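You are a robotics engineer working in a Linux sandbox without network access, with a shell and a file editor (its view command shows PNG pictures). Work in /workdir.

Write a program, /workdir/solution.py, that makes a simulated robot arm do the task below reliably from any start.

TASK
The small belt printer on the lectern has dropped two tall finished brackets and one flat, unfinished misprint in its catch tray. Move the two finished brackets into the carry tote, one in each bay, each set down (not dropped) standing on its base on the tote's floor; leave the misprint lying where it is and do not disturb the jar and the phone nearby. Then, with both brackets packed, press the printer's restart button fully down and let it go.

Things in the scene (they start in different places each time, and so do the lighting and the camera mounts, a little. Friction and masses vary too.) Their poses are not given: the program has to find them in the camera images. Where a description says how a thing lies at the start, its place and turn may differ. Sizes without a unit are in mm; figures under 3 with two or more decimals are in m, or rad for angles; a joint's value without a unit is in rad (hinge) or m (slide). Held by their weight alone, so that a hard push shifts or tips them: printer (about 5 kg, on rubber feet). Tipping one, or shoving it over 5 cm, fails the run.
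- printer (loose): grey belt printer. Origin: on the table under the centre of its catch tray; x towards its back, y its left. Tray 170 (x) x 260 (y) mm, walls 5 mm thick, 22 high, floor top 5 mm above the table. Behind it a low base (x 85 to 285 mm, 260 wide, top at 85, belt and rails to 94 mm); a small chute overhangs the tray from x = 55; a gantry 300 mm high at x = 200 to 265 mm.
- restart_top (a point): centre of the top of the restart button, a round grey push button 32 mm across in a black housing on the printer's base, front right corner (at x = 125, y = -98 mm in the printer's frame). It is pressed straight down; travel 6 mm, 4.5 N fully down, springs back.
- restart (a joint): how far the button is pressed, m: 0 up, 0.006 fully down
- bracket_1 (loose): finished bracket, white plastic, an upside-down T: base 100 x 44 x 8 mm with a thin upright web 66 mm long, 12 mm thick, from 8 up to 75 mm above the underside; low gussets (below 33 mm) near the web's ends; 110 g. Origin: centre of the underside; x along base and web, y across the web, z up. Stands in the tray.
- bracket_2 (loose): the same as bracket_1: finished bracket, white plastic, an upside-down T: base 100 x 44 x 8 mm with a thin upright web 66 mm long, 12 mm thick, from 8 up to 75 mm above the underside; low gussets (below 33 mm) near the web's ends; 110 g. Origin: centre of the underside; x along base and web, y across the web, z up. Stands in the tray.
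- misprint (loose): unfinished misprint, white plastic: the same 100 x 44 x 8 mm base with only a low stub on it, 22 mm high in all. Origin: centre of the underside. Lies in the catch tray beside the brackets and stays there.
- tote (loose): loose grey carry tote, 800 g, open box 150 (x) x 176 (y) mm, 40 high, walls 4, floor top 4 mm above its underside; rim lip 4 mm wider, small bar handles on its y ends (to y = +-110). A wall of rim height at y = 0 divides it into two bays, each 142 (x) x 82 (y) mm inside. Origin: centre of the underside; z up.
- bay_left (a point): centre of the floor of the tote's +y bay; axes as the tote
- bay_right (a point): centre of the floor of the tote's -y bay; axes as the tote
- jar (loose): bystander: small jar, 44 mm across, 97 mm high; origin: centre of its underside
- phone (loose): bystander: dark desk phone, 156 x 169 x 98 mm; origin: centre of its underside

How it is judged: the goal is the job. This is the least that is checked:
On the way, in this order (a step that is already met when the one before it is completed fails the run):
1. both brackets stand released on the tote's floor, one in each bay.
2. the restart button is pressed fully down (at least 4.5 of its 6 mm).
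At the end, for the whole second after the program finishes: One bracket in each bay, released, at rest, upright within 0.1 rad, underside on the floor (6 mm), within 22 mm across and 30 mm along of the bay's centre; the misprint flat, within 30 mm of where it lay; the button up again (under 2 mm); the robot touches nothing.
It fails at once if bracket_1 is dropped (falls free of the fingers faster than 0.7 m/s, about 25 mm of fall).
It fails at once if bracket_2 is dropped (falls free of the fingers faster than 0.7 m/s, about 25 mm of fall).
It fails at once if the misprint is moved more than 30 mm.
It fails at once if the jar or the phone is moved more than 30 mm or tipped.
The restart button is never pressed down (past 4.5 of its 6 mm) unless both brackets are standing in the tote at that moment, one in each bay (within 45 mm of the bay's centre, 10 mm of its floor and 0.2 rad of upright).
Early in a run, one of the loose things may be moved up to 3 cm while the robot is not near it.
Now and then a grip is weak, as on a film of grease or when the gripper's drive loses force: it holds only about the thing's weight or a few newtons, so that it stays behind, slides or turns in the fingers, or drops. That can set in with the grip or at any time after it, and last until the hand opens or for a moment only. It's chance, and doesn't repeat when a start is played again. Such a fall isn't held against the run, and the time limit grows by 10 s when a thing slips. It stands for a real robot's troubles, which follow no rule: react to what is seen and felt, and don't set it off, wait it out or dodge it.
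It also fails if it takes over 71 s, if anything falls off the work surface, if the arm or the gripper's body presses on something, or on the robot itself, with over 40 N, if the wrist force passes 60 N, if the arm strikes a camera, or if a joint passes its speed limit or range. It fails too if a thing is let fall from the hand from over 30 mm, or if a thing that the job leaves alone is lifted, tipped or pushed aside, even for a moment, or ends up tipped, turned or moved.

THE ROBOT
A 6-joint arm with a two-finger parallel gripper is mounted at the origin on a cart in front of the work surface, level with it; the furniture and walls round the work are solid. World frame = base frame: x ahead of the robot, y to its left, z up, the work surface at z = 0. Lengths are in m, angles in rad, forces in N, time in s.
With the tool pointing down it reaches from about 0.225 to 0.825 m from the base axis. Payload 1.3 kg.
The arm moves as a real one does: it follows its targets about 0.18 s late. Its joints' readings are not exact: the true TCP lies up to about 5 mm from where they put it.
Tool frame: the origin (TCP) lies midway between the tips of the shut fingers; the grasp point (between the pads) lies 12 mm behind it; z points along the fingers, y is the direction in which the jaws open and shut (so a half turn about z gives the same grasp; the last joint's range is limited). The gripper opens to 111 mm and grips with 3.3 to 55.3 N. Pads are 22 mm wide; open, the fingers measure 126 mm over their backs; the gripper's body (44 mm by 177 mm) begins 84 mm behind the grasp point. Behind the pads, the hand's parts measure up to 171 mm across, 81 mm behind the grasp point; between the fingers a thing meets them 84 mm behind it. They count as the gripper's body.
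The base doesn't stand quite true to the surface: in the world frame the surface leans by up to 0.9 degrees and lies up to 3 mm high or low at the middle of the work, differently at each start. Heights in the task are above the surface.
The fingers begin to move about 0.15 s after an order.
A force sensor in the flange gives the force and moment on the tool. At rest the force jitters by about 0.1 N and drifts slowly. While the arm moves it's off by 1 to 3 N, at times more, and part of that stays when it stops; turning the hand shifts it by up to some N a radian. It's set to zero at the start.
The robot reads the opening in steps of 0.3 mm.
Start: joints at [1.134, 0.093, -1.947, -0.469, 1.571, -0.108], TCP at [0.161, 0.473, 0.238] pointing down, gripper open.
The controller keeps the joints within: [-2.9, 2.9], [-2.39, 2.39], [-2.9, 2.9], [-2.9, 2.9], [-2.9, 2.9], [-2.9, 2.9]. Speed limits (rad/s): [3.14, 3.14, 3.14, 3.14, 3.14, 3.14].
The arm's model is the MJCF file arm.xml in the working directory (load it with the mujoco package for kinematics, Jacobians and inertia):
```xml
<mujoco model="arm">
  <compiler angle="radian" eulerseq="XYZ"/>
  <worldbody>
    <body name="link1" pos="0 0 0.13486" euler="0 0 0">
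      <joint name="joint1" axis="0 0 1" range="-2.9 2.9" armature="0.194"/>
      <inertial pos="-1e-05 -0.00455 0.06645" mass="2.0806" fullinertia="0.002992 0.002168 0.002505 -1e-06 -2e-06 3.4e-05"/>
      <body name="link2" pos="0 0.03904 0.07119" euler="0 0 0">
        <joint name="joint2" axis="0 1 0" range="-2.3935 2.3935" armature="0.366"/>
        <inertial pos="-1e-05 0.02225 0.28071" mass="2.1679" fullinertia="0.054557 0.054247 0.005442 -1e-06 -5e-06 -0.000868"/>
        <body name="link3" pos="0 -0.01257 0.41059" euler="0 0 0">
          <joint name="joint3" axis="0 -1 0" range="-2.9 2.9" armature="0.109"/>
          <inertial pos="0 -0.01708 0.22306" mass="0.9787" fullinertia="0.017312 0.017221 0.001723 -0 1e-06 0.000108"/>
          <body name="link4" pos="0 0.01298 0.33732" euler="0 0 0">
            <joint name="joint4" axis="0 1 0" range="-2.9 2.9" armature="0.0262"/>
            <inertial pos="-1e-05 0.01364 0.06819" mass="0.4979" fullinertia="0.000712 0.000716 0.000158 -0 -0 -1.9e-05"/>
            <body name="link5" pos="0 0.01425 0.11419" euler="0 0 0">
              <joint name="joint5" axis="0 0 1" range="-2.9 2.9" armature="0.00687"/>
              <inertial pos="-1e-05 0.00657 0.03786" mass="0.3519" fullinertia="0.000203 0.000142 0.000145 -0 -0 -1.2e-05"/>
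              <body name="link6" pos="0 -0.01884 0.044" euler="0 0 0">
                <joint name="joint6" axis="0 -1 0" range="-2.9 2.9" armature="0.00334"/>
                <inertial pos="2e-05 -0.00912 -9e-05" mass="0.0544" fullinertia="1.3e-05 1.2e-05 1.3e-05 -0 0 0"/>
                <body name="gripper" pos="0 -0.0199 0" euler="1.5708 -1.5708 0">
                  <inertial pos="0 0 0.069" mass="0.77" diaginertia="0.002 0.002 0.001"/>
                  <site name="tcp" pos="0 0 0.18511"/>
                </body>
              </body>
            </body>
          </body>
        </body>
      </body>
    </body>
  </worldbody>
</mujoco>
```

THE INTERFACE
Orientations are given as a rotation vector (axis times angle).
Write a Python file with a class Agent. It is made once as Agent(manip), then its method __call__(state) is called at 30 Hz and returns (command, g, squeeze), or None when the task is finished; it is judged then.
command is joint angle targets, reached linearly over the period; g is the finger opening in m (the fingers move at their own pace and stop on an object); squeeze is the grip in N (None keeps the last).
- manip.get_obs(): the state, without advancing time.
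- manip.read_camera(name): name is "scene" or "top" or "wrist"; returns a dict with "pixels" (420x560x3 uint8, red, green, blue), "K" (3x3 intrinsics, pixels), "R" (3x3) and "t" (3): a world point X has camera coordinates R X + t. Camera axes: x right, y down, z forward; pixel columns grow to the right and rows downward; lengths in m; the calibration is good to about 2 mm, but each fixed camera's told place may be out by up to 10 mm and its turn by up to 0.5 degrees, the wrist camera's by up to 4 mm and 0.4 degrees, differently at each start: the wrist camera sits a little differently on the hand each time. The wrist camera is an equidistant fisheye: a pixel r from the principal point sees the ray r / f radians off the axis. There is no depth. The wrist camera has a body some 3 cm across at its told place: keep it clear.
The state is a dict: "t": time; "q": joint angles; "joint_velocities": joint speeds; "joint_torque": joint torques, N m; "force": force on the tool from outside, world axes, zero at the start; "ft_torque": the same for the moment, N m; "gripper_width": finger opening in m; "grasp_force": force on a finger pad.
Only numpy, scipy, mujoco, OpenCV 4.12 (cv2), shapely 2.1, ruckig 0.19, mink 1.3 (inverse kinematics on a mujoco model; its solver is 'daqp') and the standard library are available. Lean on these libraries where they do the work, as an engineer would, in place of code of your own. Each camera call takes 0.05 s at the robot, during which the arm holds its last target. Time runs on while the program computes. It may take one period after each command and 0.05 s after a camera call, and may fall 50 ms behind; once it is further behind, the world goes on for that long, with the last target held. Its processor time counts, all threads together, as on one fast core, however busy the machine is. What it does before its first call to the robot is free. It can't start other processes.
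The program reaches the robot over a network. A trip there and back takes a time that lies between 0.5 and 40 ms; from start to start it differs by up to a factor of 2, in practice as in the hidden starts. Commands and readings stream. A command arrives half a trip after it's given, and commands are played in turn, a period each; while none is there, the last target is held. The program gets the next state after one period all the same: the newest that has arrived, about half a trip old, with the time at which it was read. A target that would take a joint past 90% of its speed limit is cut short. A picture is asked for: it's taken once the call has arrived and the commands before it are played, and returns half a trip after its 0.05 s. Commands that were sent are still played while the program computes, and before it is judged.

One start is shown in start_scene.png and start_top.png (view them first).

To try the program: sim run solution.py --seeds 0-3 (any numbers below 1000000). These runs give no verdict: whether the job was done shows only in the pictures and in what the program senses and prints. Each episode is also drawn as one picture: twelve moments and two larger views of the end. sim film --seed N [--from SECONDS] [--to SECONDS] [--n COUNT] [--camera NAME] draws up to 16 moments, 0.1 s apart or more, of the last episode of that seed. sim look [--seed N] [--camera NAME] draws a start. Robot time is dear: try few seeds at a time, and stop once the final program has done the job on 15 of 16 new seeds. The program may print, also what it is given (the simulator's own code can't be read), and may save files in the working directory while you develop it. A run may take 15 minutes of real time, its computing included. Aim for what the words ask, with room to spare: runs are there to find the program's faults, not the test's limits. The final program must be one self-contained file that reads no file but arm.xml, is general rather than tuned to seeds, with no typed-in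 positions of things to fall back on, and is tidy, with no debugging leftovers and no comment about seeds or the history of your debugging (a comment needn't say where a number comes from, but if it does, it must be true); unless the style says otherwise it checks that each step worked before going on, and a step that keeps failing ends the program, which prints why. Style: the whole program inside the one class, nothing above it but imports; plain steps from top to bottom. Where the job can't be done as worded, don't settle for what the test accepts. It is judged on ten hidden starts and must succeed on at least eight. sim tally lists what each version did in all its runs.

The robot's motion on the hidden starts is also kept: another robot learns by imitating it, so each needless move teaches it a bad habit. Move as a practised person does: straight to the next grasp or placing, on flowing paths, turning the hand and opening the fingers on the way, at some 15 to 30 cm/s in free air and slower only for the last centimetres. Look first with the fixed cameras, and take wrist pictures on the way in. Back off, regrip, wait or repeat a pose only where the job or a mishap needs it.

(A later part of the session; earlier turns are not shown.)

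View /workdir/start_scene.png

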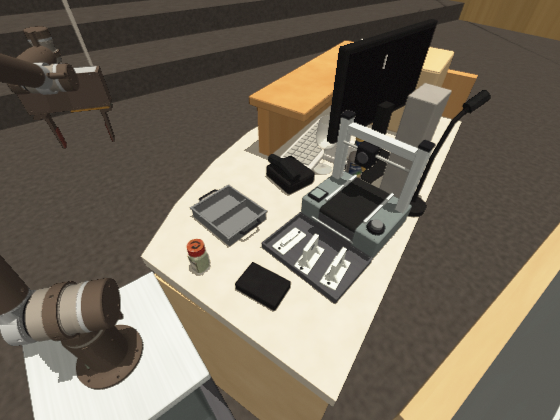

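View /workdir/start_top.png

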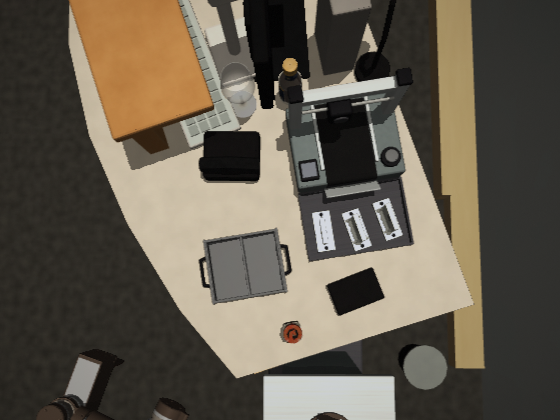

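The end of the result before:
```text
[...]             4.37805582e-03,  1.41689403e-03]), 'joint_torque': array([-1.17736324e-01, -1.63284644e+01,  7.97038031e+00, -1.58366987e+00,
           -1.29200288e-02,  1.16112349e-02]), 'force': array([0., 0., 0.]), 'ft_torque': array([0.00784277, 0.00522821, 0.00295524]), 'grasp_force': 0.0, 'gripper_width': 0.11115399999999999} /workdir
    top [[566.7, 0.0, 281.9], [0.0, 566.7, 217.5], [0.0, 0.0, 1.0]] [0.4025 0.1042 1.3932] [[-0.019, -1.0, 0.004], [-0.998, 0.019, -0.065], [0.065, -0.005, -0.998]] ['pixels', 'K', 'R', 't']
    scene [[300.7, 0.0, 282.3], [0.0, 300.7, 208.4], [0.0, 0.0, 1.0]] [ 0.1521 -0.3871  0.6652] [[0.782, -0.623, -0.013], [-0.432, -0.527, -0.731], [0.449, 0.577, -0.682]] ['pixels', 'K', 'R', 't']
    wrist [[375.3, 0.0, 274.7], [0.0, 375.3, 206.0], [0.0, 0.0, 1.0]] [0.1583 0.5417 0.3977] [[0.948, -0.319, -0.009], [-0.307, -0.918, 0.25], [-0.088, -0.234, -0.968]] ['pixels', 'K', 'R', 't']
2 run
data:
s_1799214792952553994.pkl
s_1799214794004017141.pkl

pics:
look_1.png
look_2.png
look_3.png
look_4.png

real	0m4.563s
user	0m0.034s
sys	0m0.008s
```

```bash
cd /workdir; sed -i '/print(/d; /for n in ("top","scene","wrist"):$/d' cap.py; cat cap.py; sim run cap.py --seeds 2-19 | grep -c ran; 
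cat > ld.py <<'E'
import pickle,glob,numpy as np,cv2
D=[pickle.load(open(f,'rb')) for f in sorted(glob.glob('/workdir/data/s_*.pkl'))]
def save(n,im): cv2.imwrite('/workdir/'+n,im[...,::-1])
def tile(ims,c):
    ims=list(ims)
    while len(ims)%c: ims.append(ims[0]*0)
    return np.vstack([np.hstack(ims[i:i+c]) for i in range(0,len(ims),c)])
E
python -c "
from ld import *
save('a.png',tile([d['top']['pixels'][40:400,110:490] for d in D],5))
save('b.png',tile([d['scene']['pixels'][100:380,130:470] for d in D],5))
"
```

View /workdir/a.png

View /workdir/b.png

```text
import numpy as np, pickle, os, time
class Agent:
    def __init__(s, m): s.m=m
    def __call__(s, st):
        d={n:s.m.read_camera(n) for n in ("top","scene","wrist")}
        d['st']=st
        pickle.dump(d,open('/workdir/data/s_%d.pkl'%time.time_ns(),'wb'))
        return None
18
```

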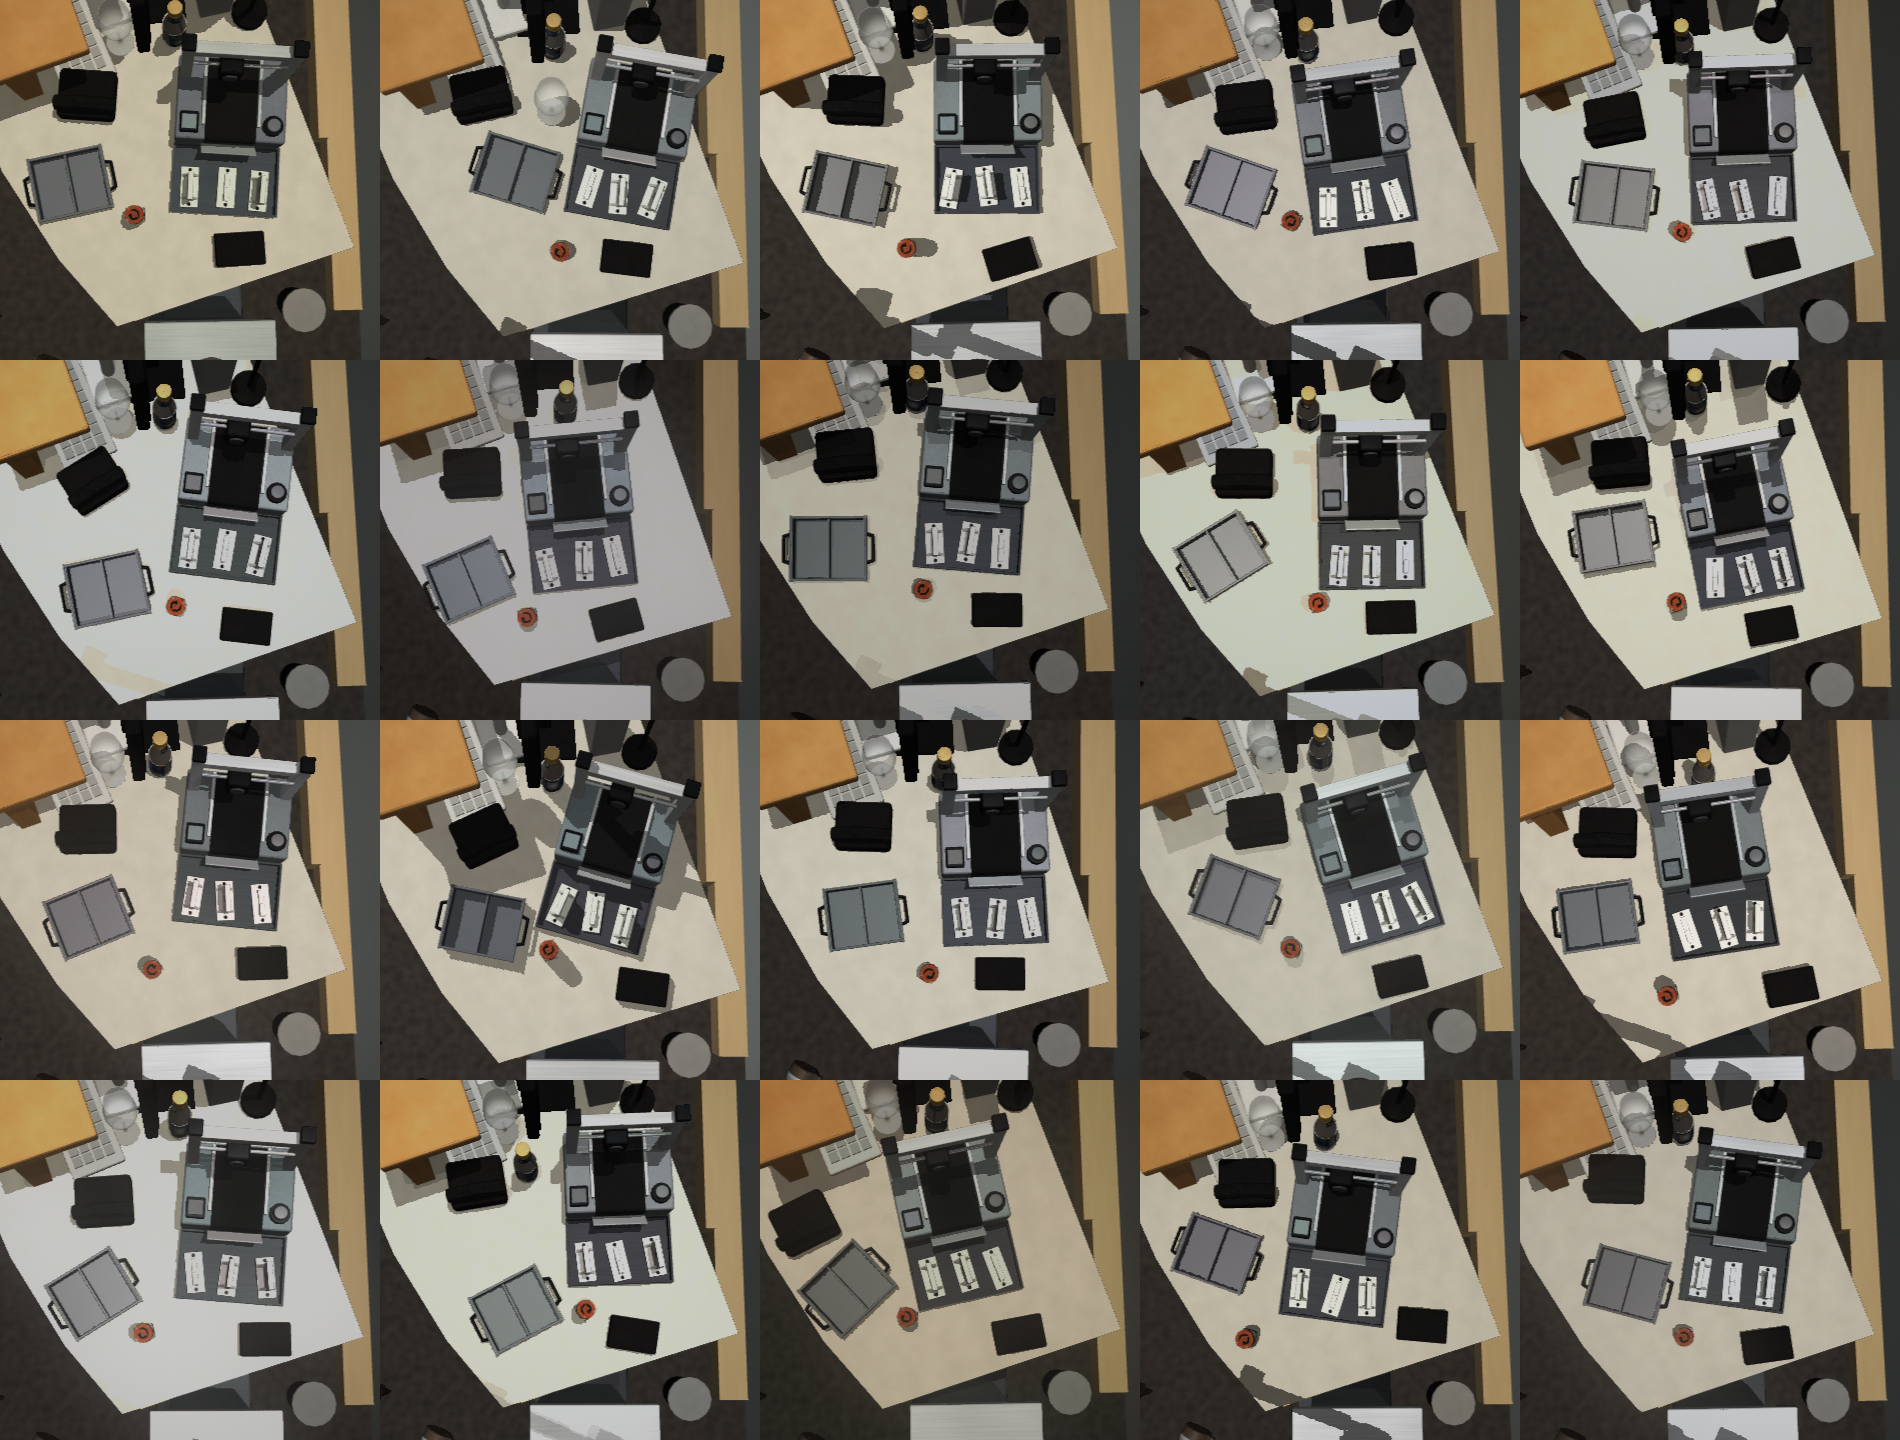

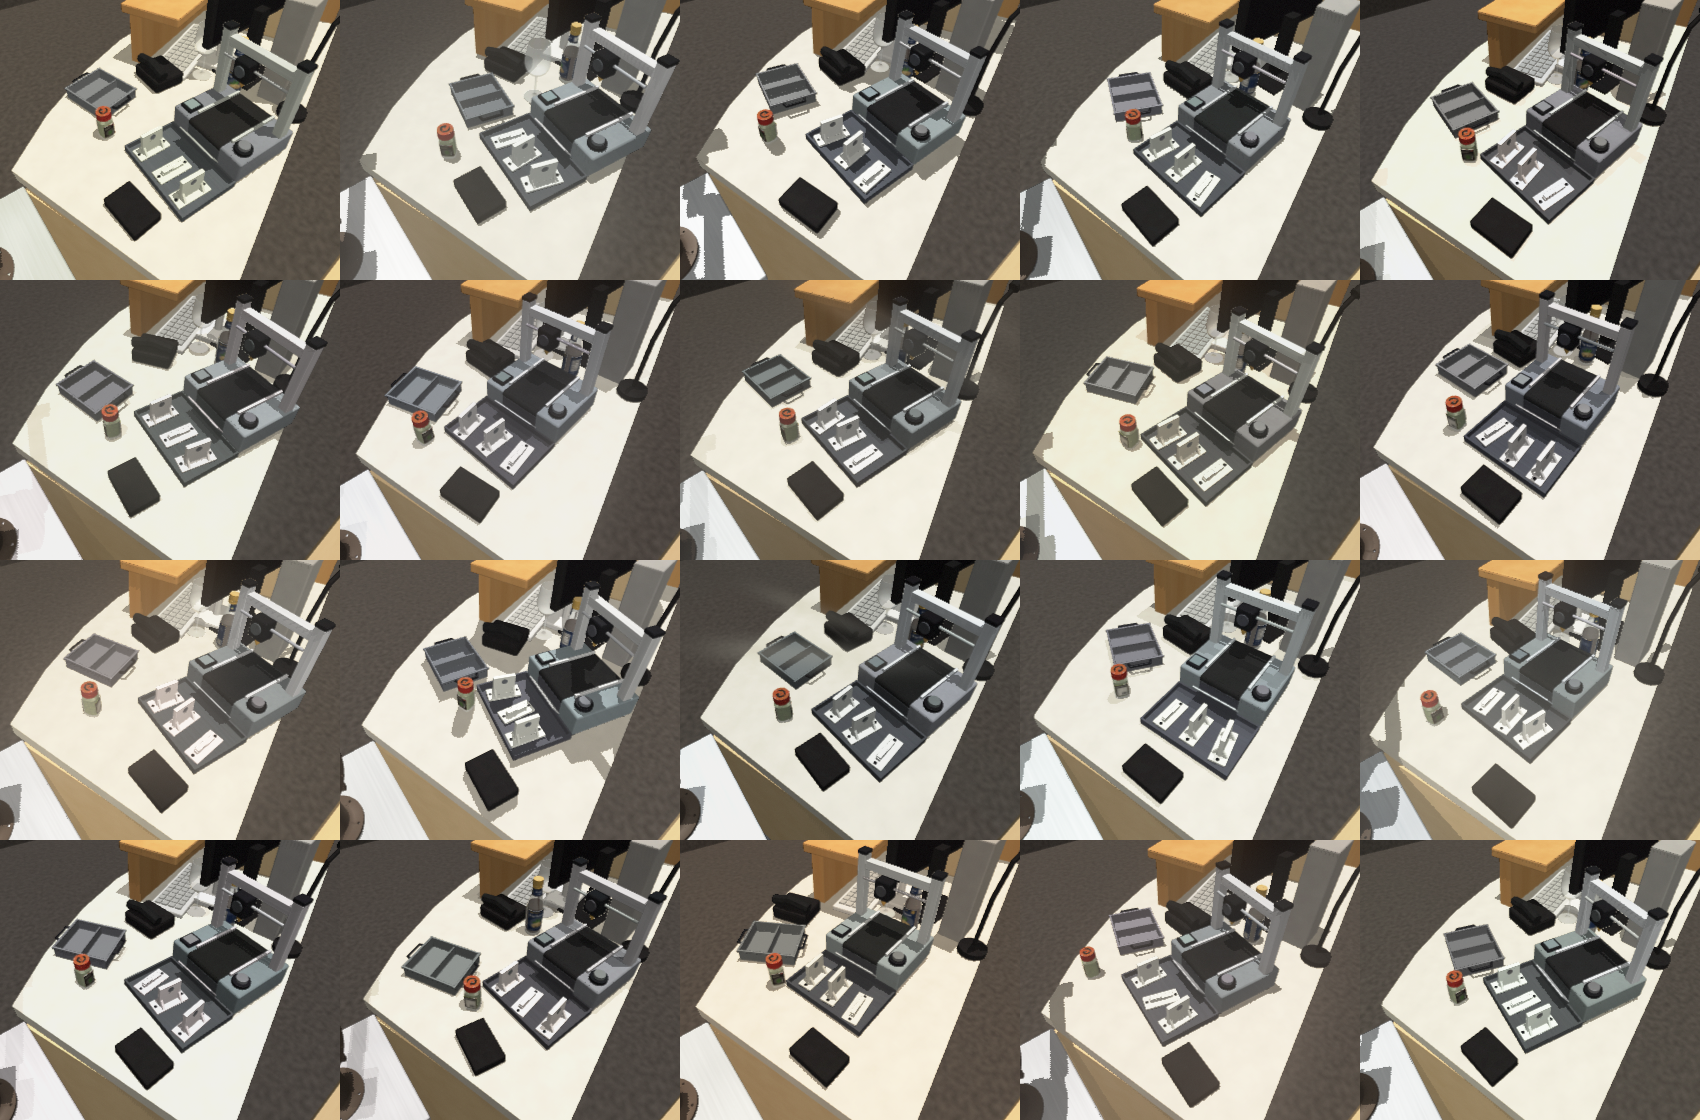

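```bash
cd /workdir; python -c "
from ld import *
z=lambda im,k: cv2.resize(im,None,fx=k,fy=k,interpolation=cv2.INTER_CUBIC)
save('a.png',tile([z(D[i]['top']['pixels'][110:310,120:440],3) for i in (0,2,11,17)],2))
save('b.png',tile([z(D[i]['scene']['pixels'][150:340,170:440],3.5) for i in (0,2,11,17)],2))
"
```

View /workdir/a.png

View /workdir/b.png

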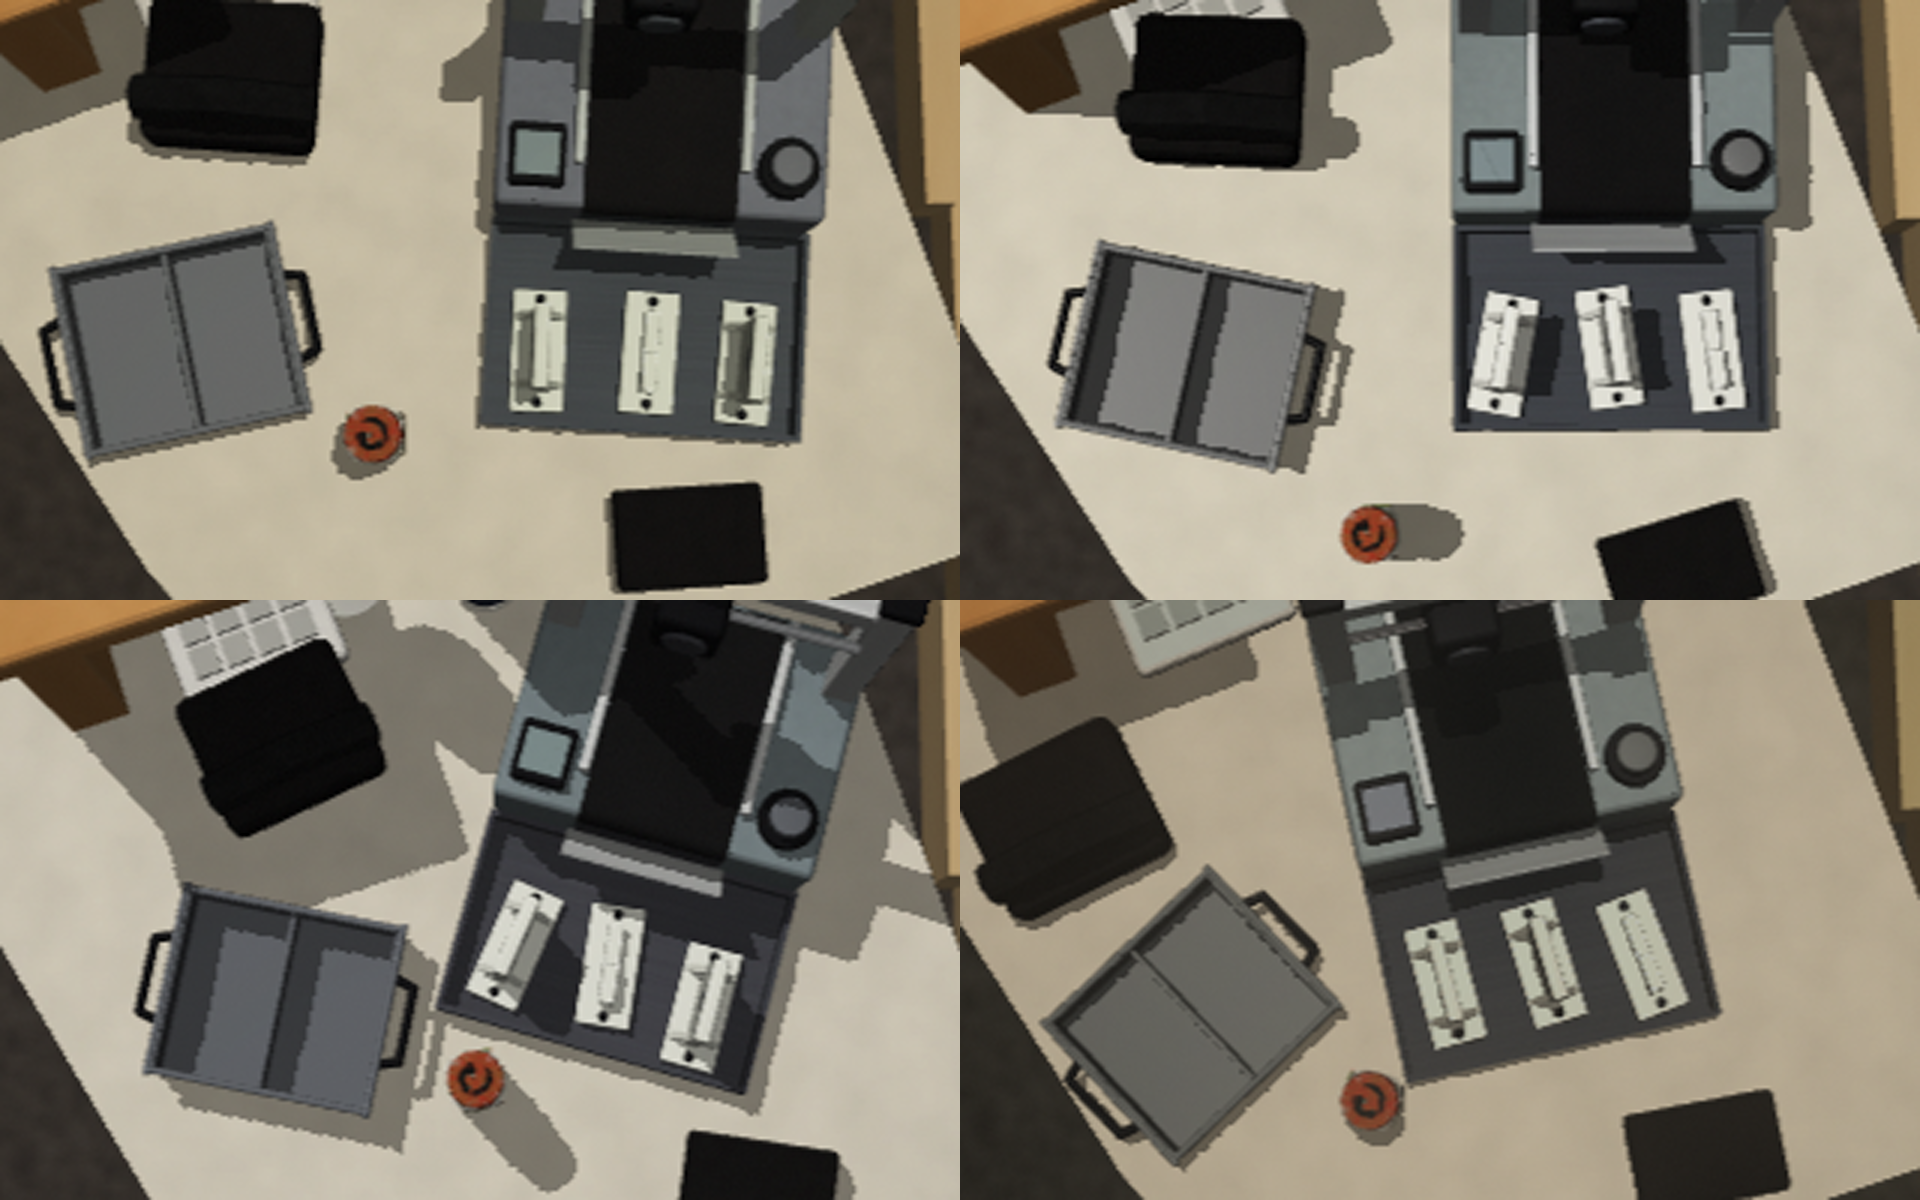

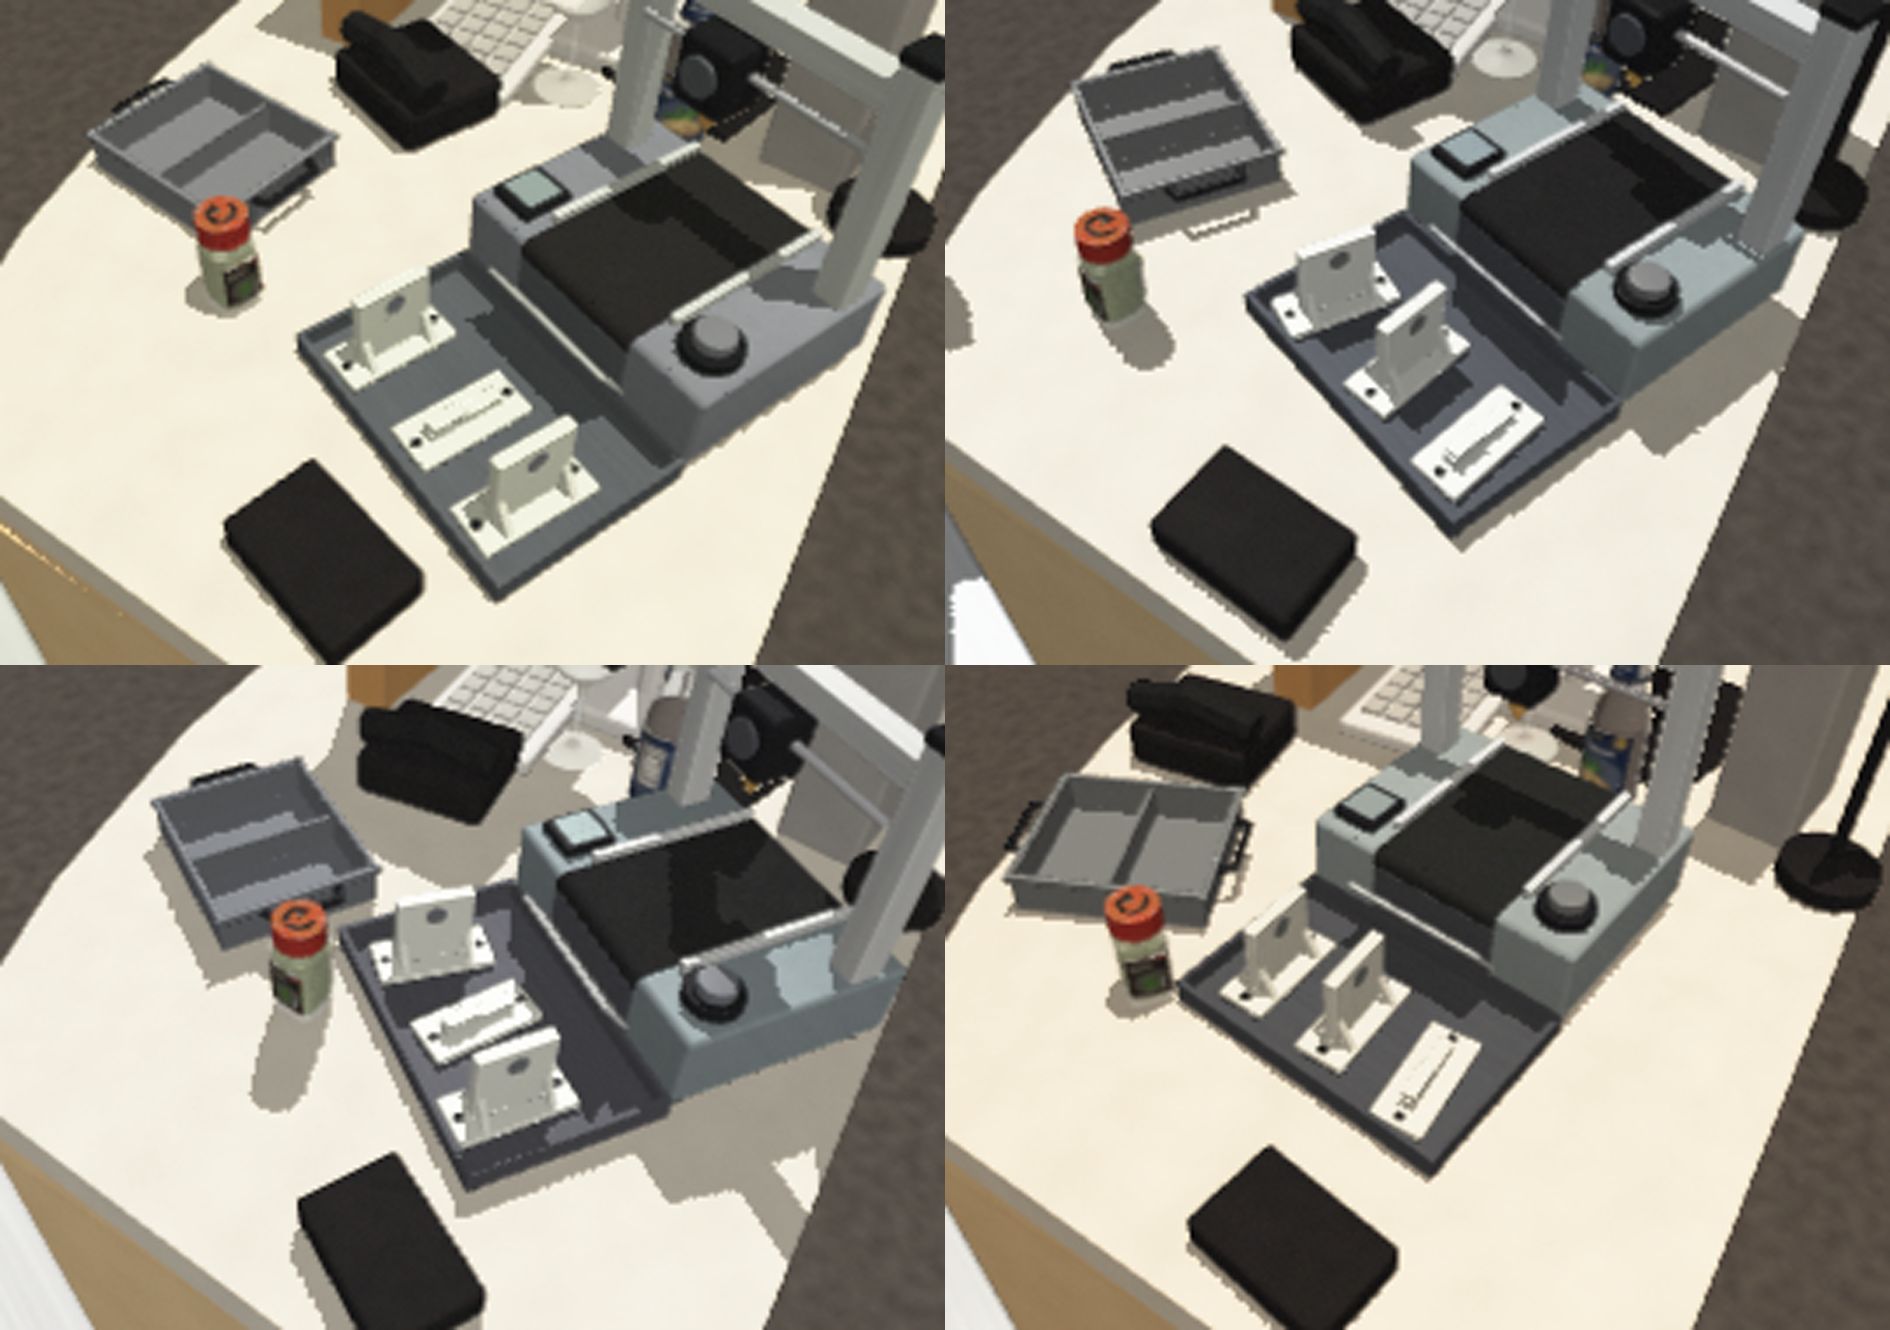

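```bash
cd /workdir; cat > vis.py <<'E'
import cv2, numpy as np
from scipy.spatial.transform import Rotation
class V:
    def __init__(self):
        cv2.setNumThreads(1)
        self.build_models()
    @staticmethod
    def pose(x, y, z, yaw=0.0, pitch=0.0, roll=0.0):
        T = np.eye(4)
        T[:3, :3] = Rotation.from_euler("ZYX", [yaw, pitch, roll]).as_matrix()
        T[:3, 3] = x, y, z
        return T
    @staticmethod
    def apply(T, X):
        return np.asarray(X) @ T[:3, :3].T + T[:3, 3]
    @staticmethod
    def heading(T):
        return np.arctan2(T[1, 0], T[0, 0])
    def build_models(self):
        def line(a, b, sign=0, step=6):
            a, b = np.array(a, float), np.array(b, float)
            n = max(1, round(np.linalg.norm(b - a) / step))
            return [[*(a + (b - a) * (i + .5) / n), *(b - a) / np.linalg.norm(b - a), sign] for i in range(n)]
        def rect(x0, x1, y0, y1, z, sign=0, step=6):
            c = [(x0, y0, z), (x1, y0, z), (x1, y1, z), (x0, y1, z)]
            return sum((line(c[i - 1], c[i], sign, step) for i in range(4)), [])
        def ring(x, y, z, r, sign, n=16):
            return [[x + r * np.cos(a), y + r * np.sin(a), z, -np.sin(a), np.cos(a), 0, sign] for a in np.arange(n) * 2 * np.pi / n]
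        def model(edges, solids, level):
            e = np.array(edges)
            return dict(points=e[:, :3] / 1000, along=e[:, 3:6], sign=e[:, 6], solids=np.array(solids).reshape(-1, 3, 2) / 1000, level=level / 1000)
        base = rect(-50, 50, -22, 22, 8, 1)
        web = rect(-33, 33, -6, 6, 75) + sum((line((x, y, 33), (x, y, 75)) for x in (-33, 33) for y in (-6, 6)), [])
        self.plate = model(base, [], 8)
        self.bracket = model(base + web, [(-50, 50, -22, 22, 0, 8), (-33, 33, -6, 6, 8, 75)], 8)
        self.tote = model(rect(-79, 79, -92, 92, 40, -1, 8)+ line((-71,0,40),(71,0,40),0,8), [], 40)
        tray = line((85,130,22),(-85,130,22),-1,10)+line((-85,130,22),(-85,-130,22),-1,10)+line((-85,-130,22),(85,-130,22),-1,10)
        self.printer = model(tray, [], 22)
    def prepare(self, pic, fisheye=False):
        pic = dict(pic, fisheye=fisheye, eye=-pic["R"].T @ pic["t"])
        pic["grey"] = cv2.GaussianBlur(cv2.cvtColor(pic["pixels"], cv2.COLOR_RGB2GRAY).astype(np.float32), (0, 0), 0.7)
        return pic
    @staticmethod
    def project(pic, X):
        c = (X - pic["eye"]) @ pic["R"].T
        r = np.hypot(c[..., 0], c[..., 1]) + 1e-9
        scale = np.arctan2(r, c[..., 2]) / r if pic["fisheye"] else 1 / c[..., 2]
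        return c[..., :2] * scale[..., None] * np.diag(pic["K"])[:2] + pic["K"][:2, 2]
    @staticmethod
    def sample(image, uv):
        return cv2.remap(image, uv.astype(np.float32), None, cv2.INTER_LINEAR, borderMode=cv2.BORDER_REPLICATE)
    def edges(self, pic, model, T):
        p = model["points"]
        ray = self.apply(np.linalg.inv(T), pic["eye"]) - p + 1e-9
        seen = np.ones(len(p), bool)
        for box in model["solids"]:
            a, b = (box[:, 0] + 3e-4 - p) / ray, (box[:, 1] - 3e-4 - p) / ray
            seen &= np.maximum(np.minimum(a, b).max(1), 0) > np.maximum(a, b).min(1)
        return self.apply(T, p[seen]), model["along"][seen] @ T[:3, :3].T, model["sign"][seen]
    def search(self, pic, model, poses, reach, cell, count=1):
        centre = poses[0][:3, 3]
        level = self.apply(poses[0], [0, 0, model["level"]])[2]
        half = int(np.linalg.norm(model["points"] - [0,0,model["level"]], axis=1).max() / cell) + 3
        nx, ny = (np.broadcast_to(reach, 2) / cell).astype(int)
        gx, gy = np.meshgrid(np.arange(-nx - half, nx + half + 1), np.arange(-ny - half, ny + half + 1))
        ground = np.dstack([centre[0] + gx * cell, centre[1] + gy * cell, np.full(gx.shape, level)])
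        pixel = np.linalg.norm(centre - pic["eye"]) / pic["K"][0, 0]
        flat = np.log(self.sample(cv2.GaussianBlur(pic["grey"], (0, 0), 0.5 * cell / pixel), self.project(pic, ground)) + 15)
        dx, dy = cv2.Sobel(flat, -1, 1, 0) / 8, cv2.Sobel(flat, -1, 0, 1) / 8
        size = np.sqrt(dx * dx + dy * dy + 0.04 ** 2)
        dx, dy = dx / size, dy / size
        field = np.dstack([dx, dy, dx * dx - dy * dy, 2 * dx * dy])
        best = np.full((2 * ny + 1, 2 * nx + 1), -1.0); which = np.zeros(best.shape, int)
        for k, T in enumerate(poses):
            X, along, sign = self.edges(pic, model, T)
            a, b = (((Y - pic["eye"]) * ((level - pic["eye"][2]) / (Y[:, 2:] - pic["eye"][2])) + pic["eye"] - centre)[:, :2] / cell for Y in (X, X + 1e-3 * along))
            tx, ty = ((b - a) / (np.linalg.norm(b - a, axis=1, keepdims=True) + 1e-9)).T
            free = sign == 0
            stencil = np.zeros((2 * half + 1, 2 * half + 1, 4), np.float32)
            col, row = np.clip(np.round(a).astype(int) + half, 0, 2 * half).T
            np.add.at(stencil, (row, col), np.c_[-ty * sign, tx * sign, (ty * ty - tx * tx) * free, -2 * tx * ty * free] / len(X))
            score = cv2.matchTemplate(field, stencil, cv2.TM_CCORR)
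            which[score > best] = k
            best = np.maximum(best, score)
        found = []
        for _ in range(count):
            row, col = np.unravel_index(best.argmax(), best.shape)
            T = poses[which[row, col]].copy()
            T[:2, 3] += (col - nx) * cell, (row - ny) * cell
            found.append((best[row,col],T))
            cv2.circle(best, (int(col), int(row)), int(0.035 / cell), -1.0, -1)
        return found
    def measure(self, pic, model, T, span):
        X, along, sign = self.edges(pic, model, T)
        uv = self.project(pic, X)
        D = np.stack([self.project(pic, X + e) - uv for e in 1e-4 * np.eye(3)], -1) / 1e-4
        tangent = np.einsum("nij,nj->ni", D, along)
        normal = np.c_[tangent[:, 1], -tangent[:, 0]] / (np.linalg.norm(tangent, axis=1, keepdims=True) + 1e-9)
        J = np.einsum("ni,nij->nj", normal, D)
        J = np.c_[J, np.cross(X - T[:3, 3], J)]
        s = np.arange(-span - 1, span + 1.01, 0.5)
        profile = self.sample(pic["grey"], uv[:, None] + s[:, None] * normal[:, None])
        slope = profile[:, 2:] - profile[:, :-2]
        slope = np.where(sign[:, None] == 0, np.abs(slope), slope * sign[:, None])
        left, mid, right = slope[:, :-2], slope[:, 1:-1], slope[:, 2:]
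        contrast = np.maximum(mid, 0) / (profile[:, 2:-2] + 15)
        strength = contrast / (contrast + 0.04) * (mid >= left) * (mid > right)
        offset = s[2:-2] + 0.25 * (left - right) / np.minimum(left - 2 * mid + right, -1e-6)
        merit = strength * np.exp(-(s[2:-2] / span) ** 2)
        pick = np.arange(len(X)), merit.argmax(1)
        inside = np.all((uv > span) & (uv < np.array(pic["grey"].shape[::-1]) - span), 1)
        return J[inside], np.clip(offset[pick],-span,span)[inside], strength[pick][inside]
    def refine(self, pics, model, T, sigma, spans=(5, 4, 3, 2, 2)):
        T = T.copy(); moved = np.zeros(6); prior = 1 / np.array(sigma) ** 2
        for span in spans:
            J, offset, strength = (np.concatenate(a) for a in zip(*(self.measure(p, model, T, span) for p in pics)))
            step = np.zeros(6)
            for _ in range(4):
                w = 0.3 * strength ** 2 / (1 + ((offset - J @ step) / (0.3 * span)) ** 2)**2
                step = np.linalg.solve(J.T * w @ J + np.diag(prior), J.T * w @ offset - prior * moved)
            moved += step
            T[:3, 3] += step[:3]
            T[:3, :3] = Rotation.from_rotvec(step[3:]).as_matrix() @ T[:3, :3]
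        return float(np.sum(strength * np.exp(-(offset - J @ step) ** 2 / 2)) / max(len(J), 1)), T
def draw(v,pic,items,k=3):
    im=cv2.resize(pic['pixels'],None,fx=k,fy=k,interpolation=cv2.INTER_CUBIC)
    for m,T,c in items:
        for u in v.project(pic,v.edges(pic,m,T)[0]):
            cv2.circle(im,(int((u[0]+.5)*k),int((u[1]+.5)*k)),1,c,-1)
    return im
E
cat > t1.py <<'E'
from ld import *; from vis import *; import time
v=V(); ims=[]; P=[]
for d in D:
    top=v.prepare(d['top']); t=time.time()
    fl=[.02,.02,1e-4,1e-4,1e-4,.2]
    c=v.search(top,v.printer,[v.pose(.52,0,0,a) for a in np.arange(-.9,.91,.06)],(.3,.5),.006,3)
    r=[v.refine([top],v.printer,T,fl) for s,T in c]
    s,T=max(r,key=lambda x:x[0]); P.append(T)
    c2=v.search(top,v.tote,[v.pose(.52,0,0,a) for a in np.arange(-1.57,1.57,.07)],(.3,.5),.006,3)
    r2=[v.refine([top],v.tote,T,fl) for s,T in c2]
    s2,T2=max(r2,key=lambda x:x[0])
    c3=v.search(top,v.plate,[v.pose(*T[:2,3],.005,a) for a in np.arange(-1.57,1.57,.1)],(.09,.13),.003,4)
    r3=[v.refine([top],v.plate,T,fl,(3,2,2)) for s,T in c3]
    f=lambda c:np.round([x[0] for x in c],2)
    print(f(c),f(r),f(c2),f(r2),f(c3),f(r3),round(time.time()-t,2),T[:2,3].round(3),T2[:2,3].round(3))
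    ims.append(draw(v,top,[(v.printer,T,(255,0,0)),(v.tote,T2,(0,255,0))]+[(v.plate,x[1],(0,0,255)) for x in r3[:3]],2)[240:660,240:880])
save('a.png',tile(ims[:12],3))
pickle.dump(P,open('data/P.pk','wb'))
E
python t1.py
```

View /workdir/a.png

```text
[0.98 0.73 0.71] [0.82 0.43 0.48] [0.76 0.66 0.59] [0.69 0.39 0.35] [0.96 0.96 0.95 0.6 ] [0.87 0.87 0.88 0.5 ] 0.76 [ 0.483 -0.029] [0.479 0.342]
[0.99 0.72 0.67] [0.89 0.57 0.47] [0.73 0.68 0.65] [0.66 0.36 0.4 ] [0.97 0.96 0.95 0.58] [0.89 0.89 0.85 0.44] 0.57 [ 0.51  -0.061] [0.542 0.192]
[0.99 0.71 0.66] [0.83 0.44 0.58] [0.73 0.7  0.58] [0.35 0.68 0.33] [0.97 0.96 0.95 0.58] [0.9  0.89 0.9  0.44] 0.58 [ 0.508 -0.036] [0.495 0.31 ]
[0.98 0.79 0.73] [0.89 0.64 0.47] [0.76 0.61 0.61] [0.64 0.44 0.34] [0.98 0.96 0.96 0.53] [0.9  0.87 0.89 0.49] 0.61 [ 0.468 -0.025] [0.483 0.286]
[0.99 0.88 0.79] [0.88 0.64 0.48] [0.76 0.58 0.58] [0.64 0.35 0.31] [0.97 0.96 0.96 0.62] [0.87 0.88 0.88 0.52] 0.61 [ 0.489 -0.029] [0.479 0.285]
[0.98 0.74 0.74] [0.85 0.52 0.58] [0.77 0.69 0.63] [0.7  0.37 0.33] [0.97 0.97 0.97 0.58] [0.87 0.88 0.87 0.48] 0.57 [ 0.511 -0.04 ] [0.413 0.248]
[0.98 0.82 0.76] [0.82 0.54 0.5 ] [0.72 0.62 0.61] [0.67 0.37 0.36] [0.97 0.97 0.96 0.61] [0.88 0.88 0.86 0.55] 0.64 [0.468 0.011] [0.398 0.286]
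[0.99 0.73 0.71] [0.89 0.47 0.24] [0.86 0.62 0.61] [0.67 0.39 0.44] [0.97 0.97 0.97 0.58] [0.88 0.89 0.89 0.51] 0.57 [ 0.508 -0.017] [0.482 0.319]
[0.98 0.86 0.78] [0.89 0.66 0.52] [0.7  0.67 0.63] [0.73 0.42 0.4 ] [0.97 0.97 0.95 0.6 ] [0.91 0.88 0.88 0.53] 0.65 [ 0.477 -0.061] [0.487 0.299]
[0.98 0.87 0.84] [0.84 0.62 0.49] [0.73 0.69 0.67] [0.57 0.49 0.29] [0.97 0.97 0.95 0.63] [0.88 0.89 0.89 0.62] 0.57 [ 0.453 -0.018] [0.519 0.307]
[0.98 0.69 0.66] [0.84 0.55 0.54] [0.77 0.64 0.62] [0.68 0.36 0.41] [0.98 0.96 0.96 0.52] [0.88 0.88 0.87 0.48] 0.59 [ 0.521 -0.059] [0.468 0.284]
[0.98 0.81 0.67] [0.83 0.55 0.29] [0.75 0.68 0.65] [0.64 0.58 0.48] [0.97 0.97 0.96 0.57] [0.89 0.9  0.89 0.57] 0.61 [ 0.504 -0.005] [0.462 0.266]
[0.98 0.83 0.67] [0.87 0.41 0.46] [0.78 0.67 0.59] [0.72 0.33 0.32] [0.97 0.97 0.96 0.61] [0.88 0.88 0.88 0.54] 0.58 [ 0.49 -0.06] [0.471 0.263]
[0.98 0.74 0.67] [0.85 0.53 0.52] [0.82 0.65 0.58] [0.65 0.41 0.33] [0.98 0.98 0.96 0.59] [0.88 0.88 0.88 0.46] 0.55 [ 0.486 -0.064] [0.513 0.295]
[0.99 0.68 0.63] [0.9  0.44 0.33] [0.75 0.63 0.55] [0.73 0.35 0.49] [0.98 0.96 0.95 0.59] [0.9  0.91 0.91 0.52] 0.58 [0.479 0.039] [0.49  0.334]
[0.97 0.72 0.69] [0.82 0.65 0.43] [0.73 0.64 0.56] [0.68 0.28 0.28] [0.96 0.95 0.95 0.6 ] [0.85 0.85 0.85 0.5 ] 0.63 [ 0.491 -0.034] [0.43  0.295]
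[0.98 0.84 0.7 ] [0.76 0.41 0.53] [0.71 0.63 0.63] [0.65 0.38 0.27] [0.98 0.96 0.95 0.6 ] [0.9  0.89 0.89 0.54] 0.57 [ 0.521 -0.073] [0.376 0.186]
[0.99 0.8  0.77] [0.84 0.5  0.46] [0.72 0.65 0.63] [0.6  0.36 0.35] [0.97 0.97 0.96 0.62] [0.87 0.88 0.88 0.62] 0.59 [0.47  0.028] [0.421 0.306]
[0.98 0.89 0.79] [0.78 0.66 0.51] [0.79 0.58 0.55] [0.66 0.38 0.32] [0.97 0.96 0.96 0.62] [0.87 0.89 0.87 0.49] 0.58 [0.449 0.061] [0.531 0.344]
[0.97 0.76 0.74] [0.87 0.67 0.47] [0.76 0.65 0.59] [0.65 0.41 0.34] [0.97 0.97 0.96 0.55] [0.88 0.87 0.89 0.43] 0.54 [ 0.488 -0.002] [0.466 0.261]
```

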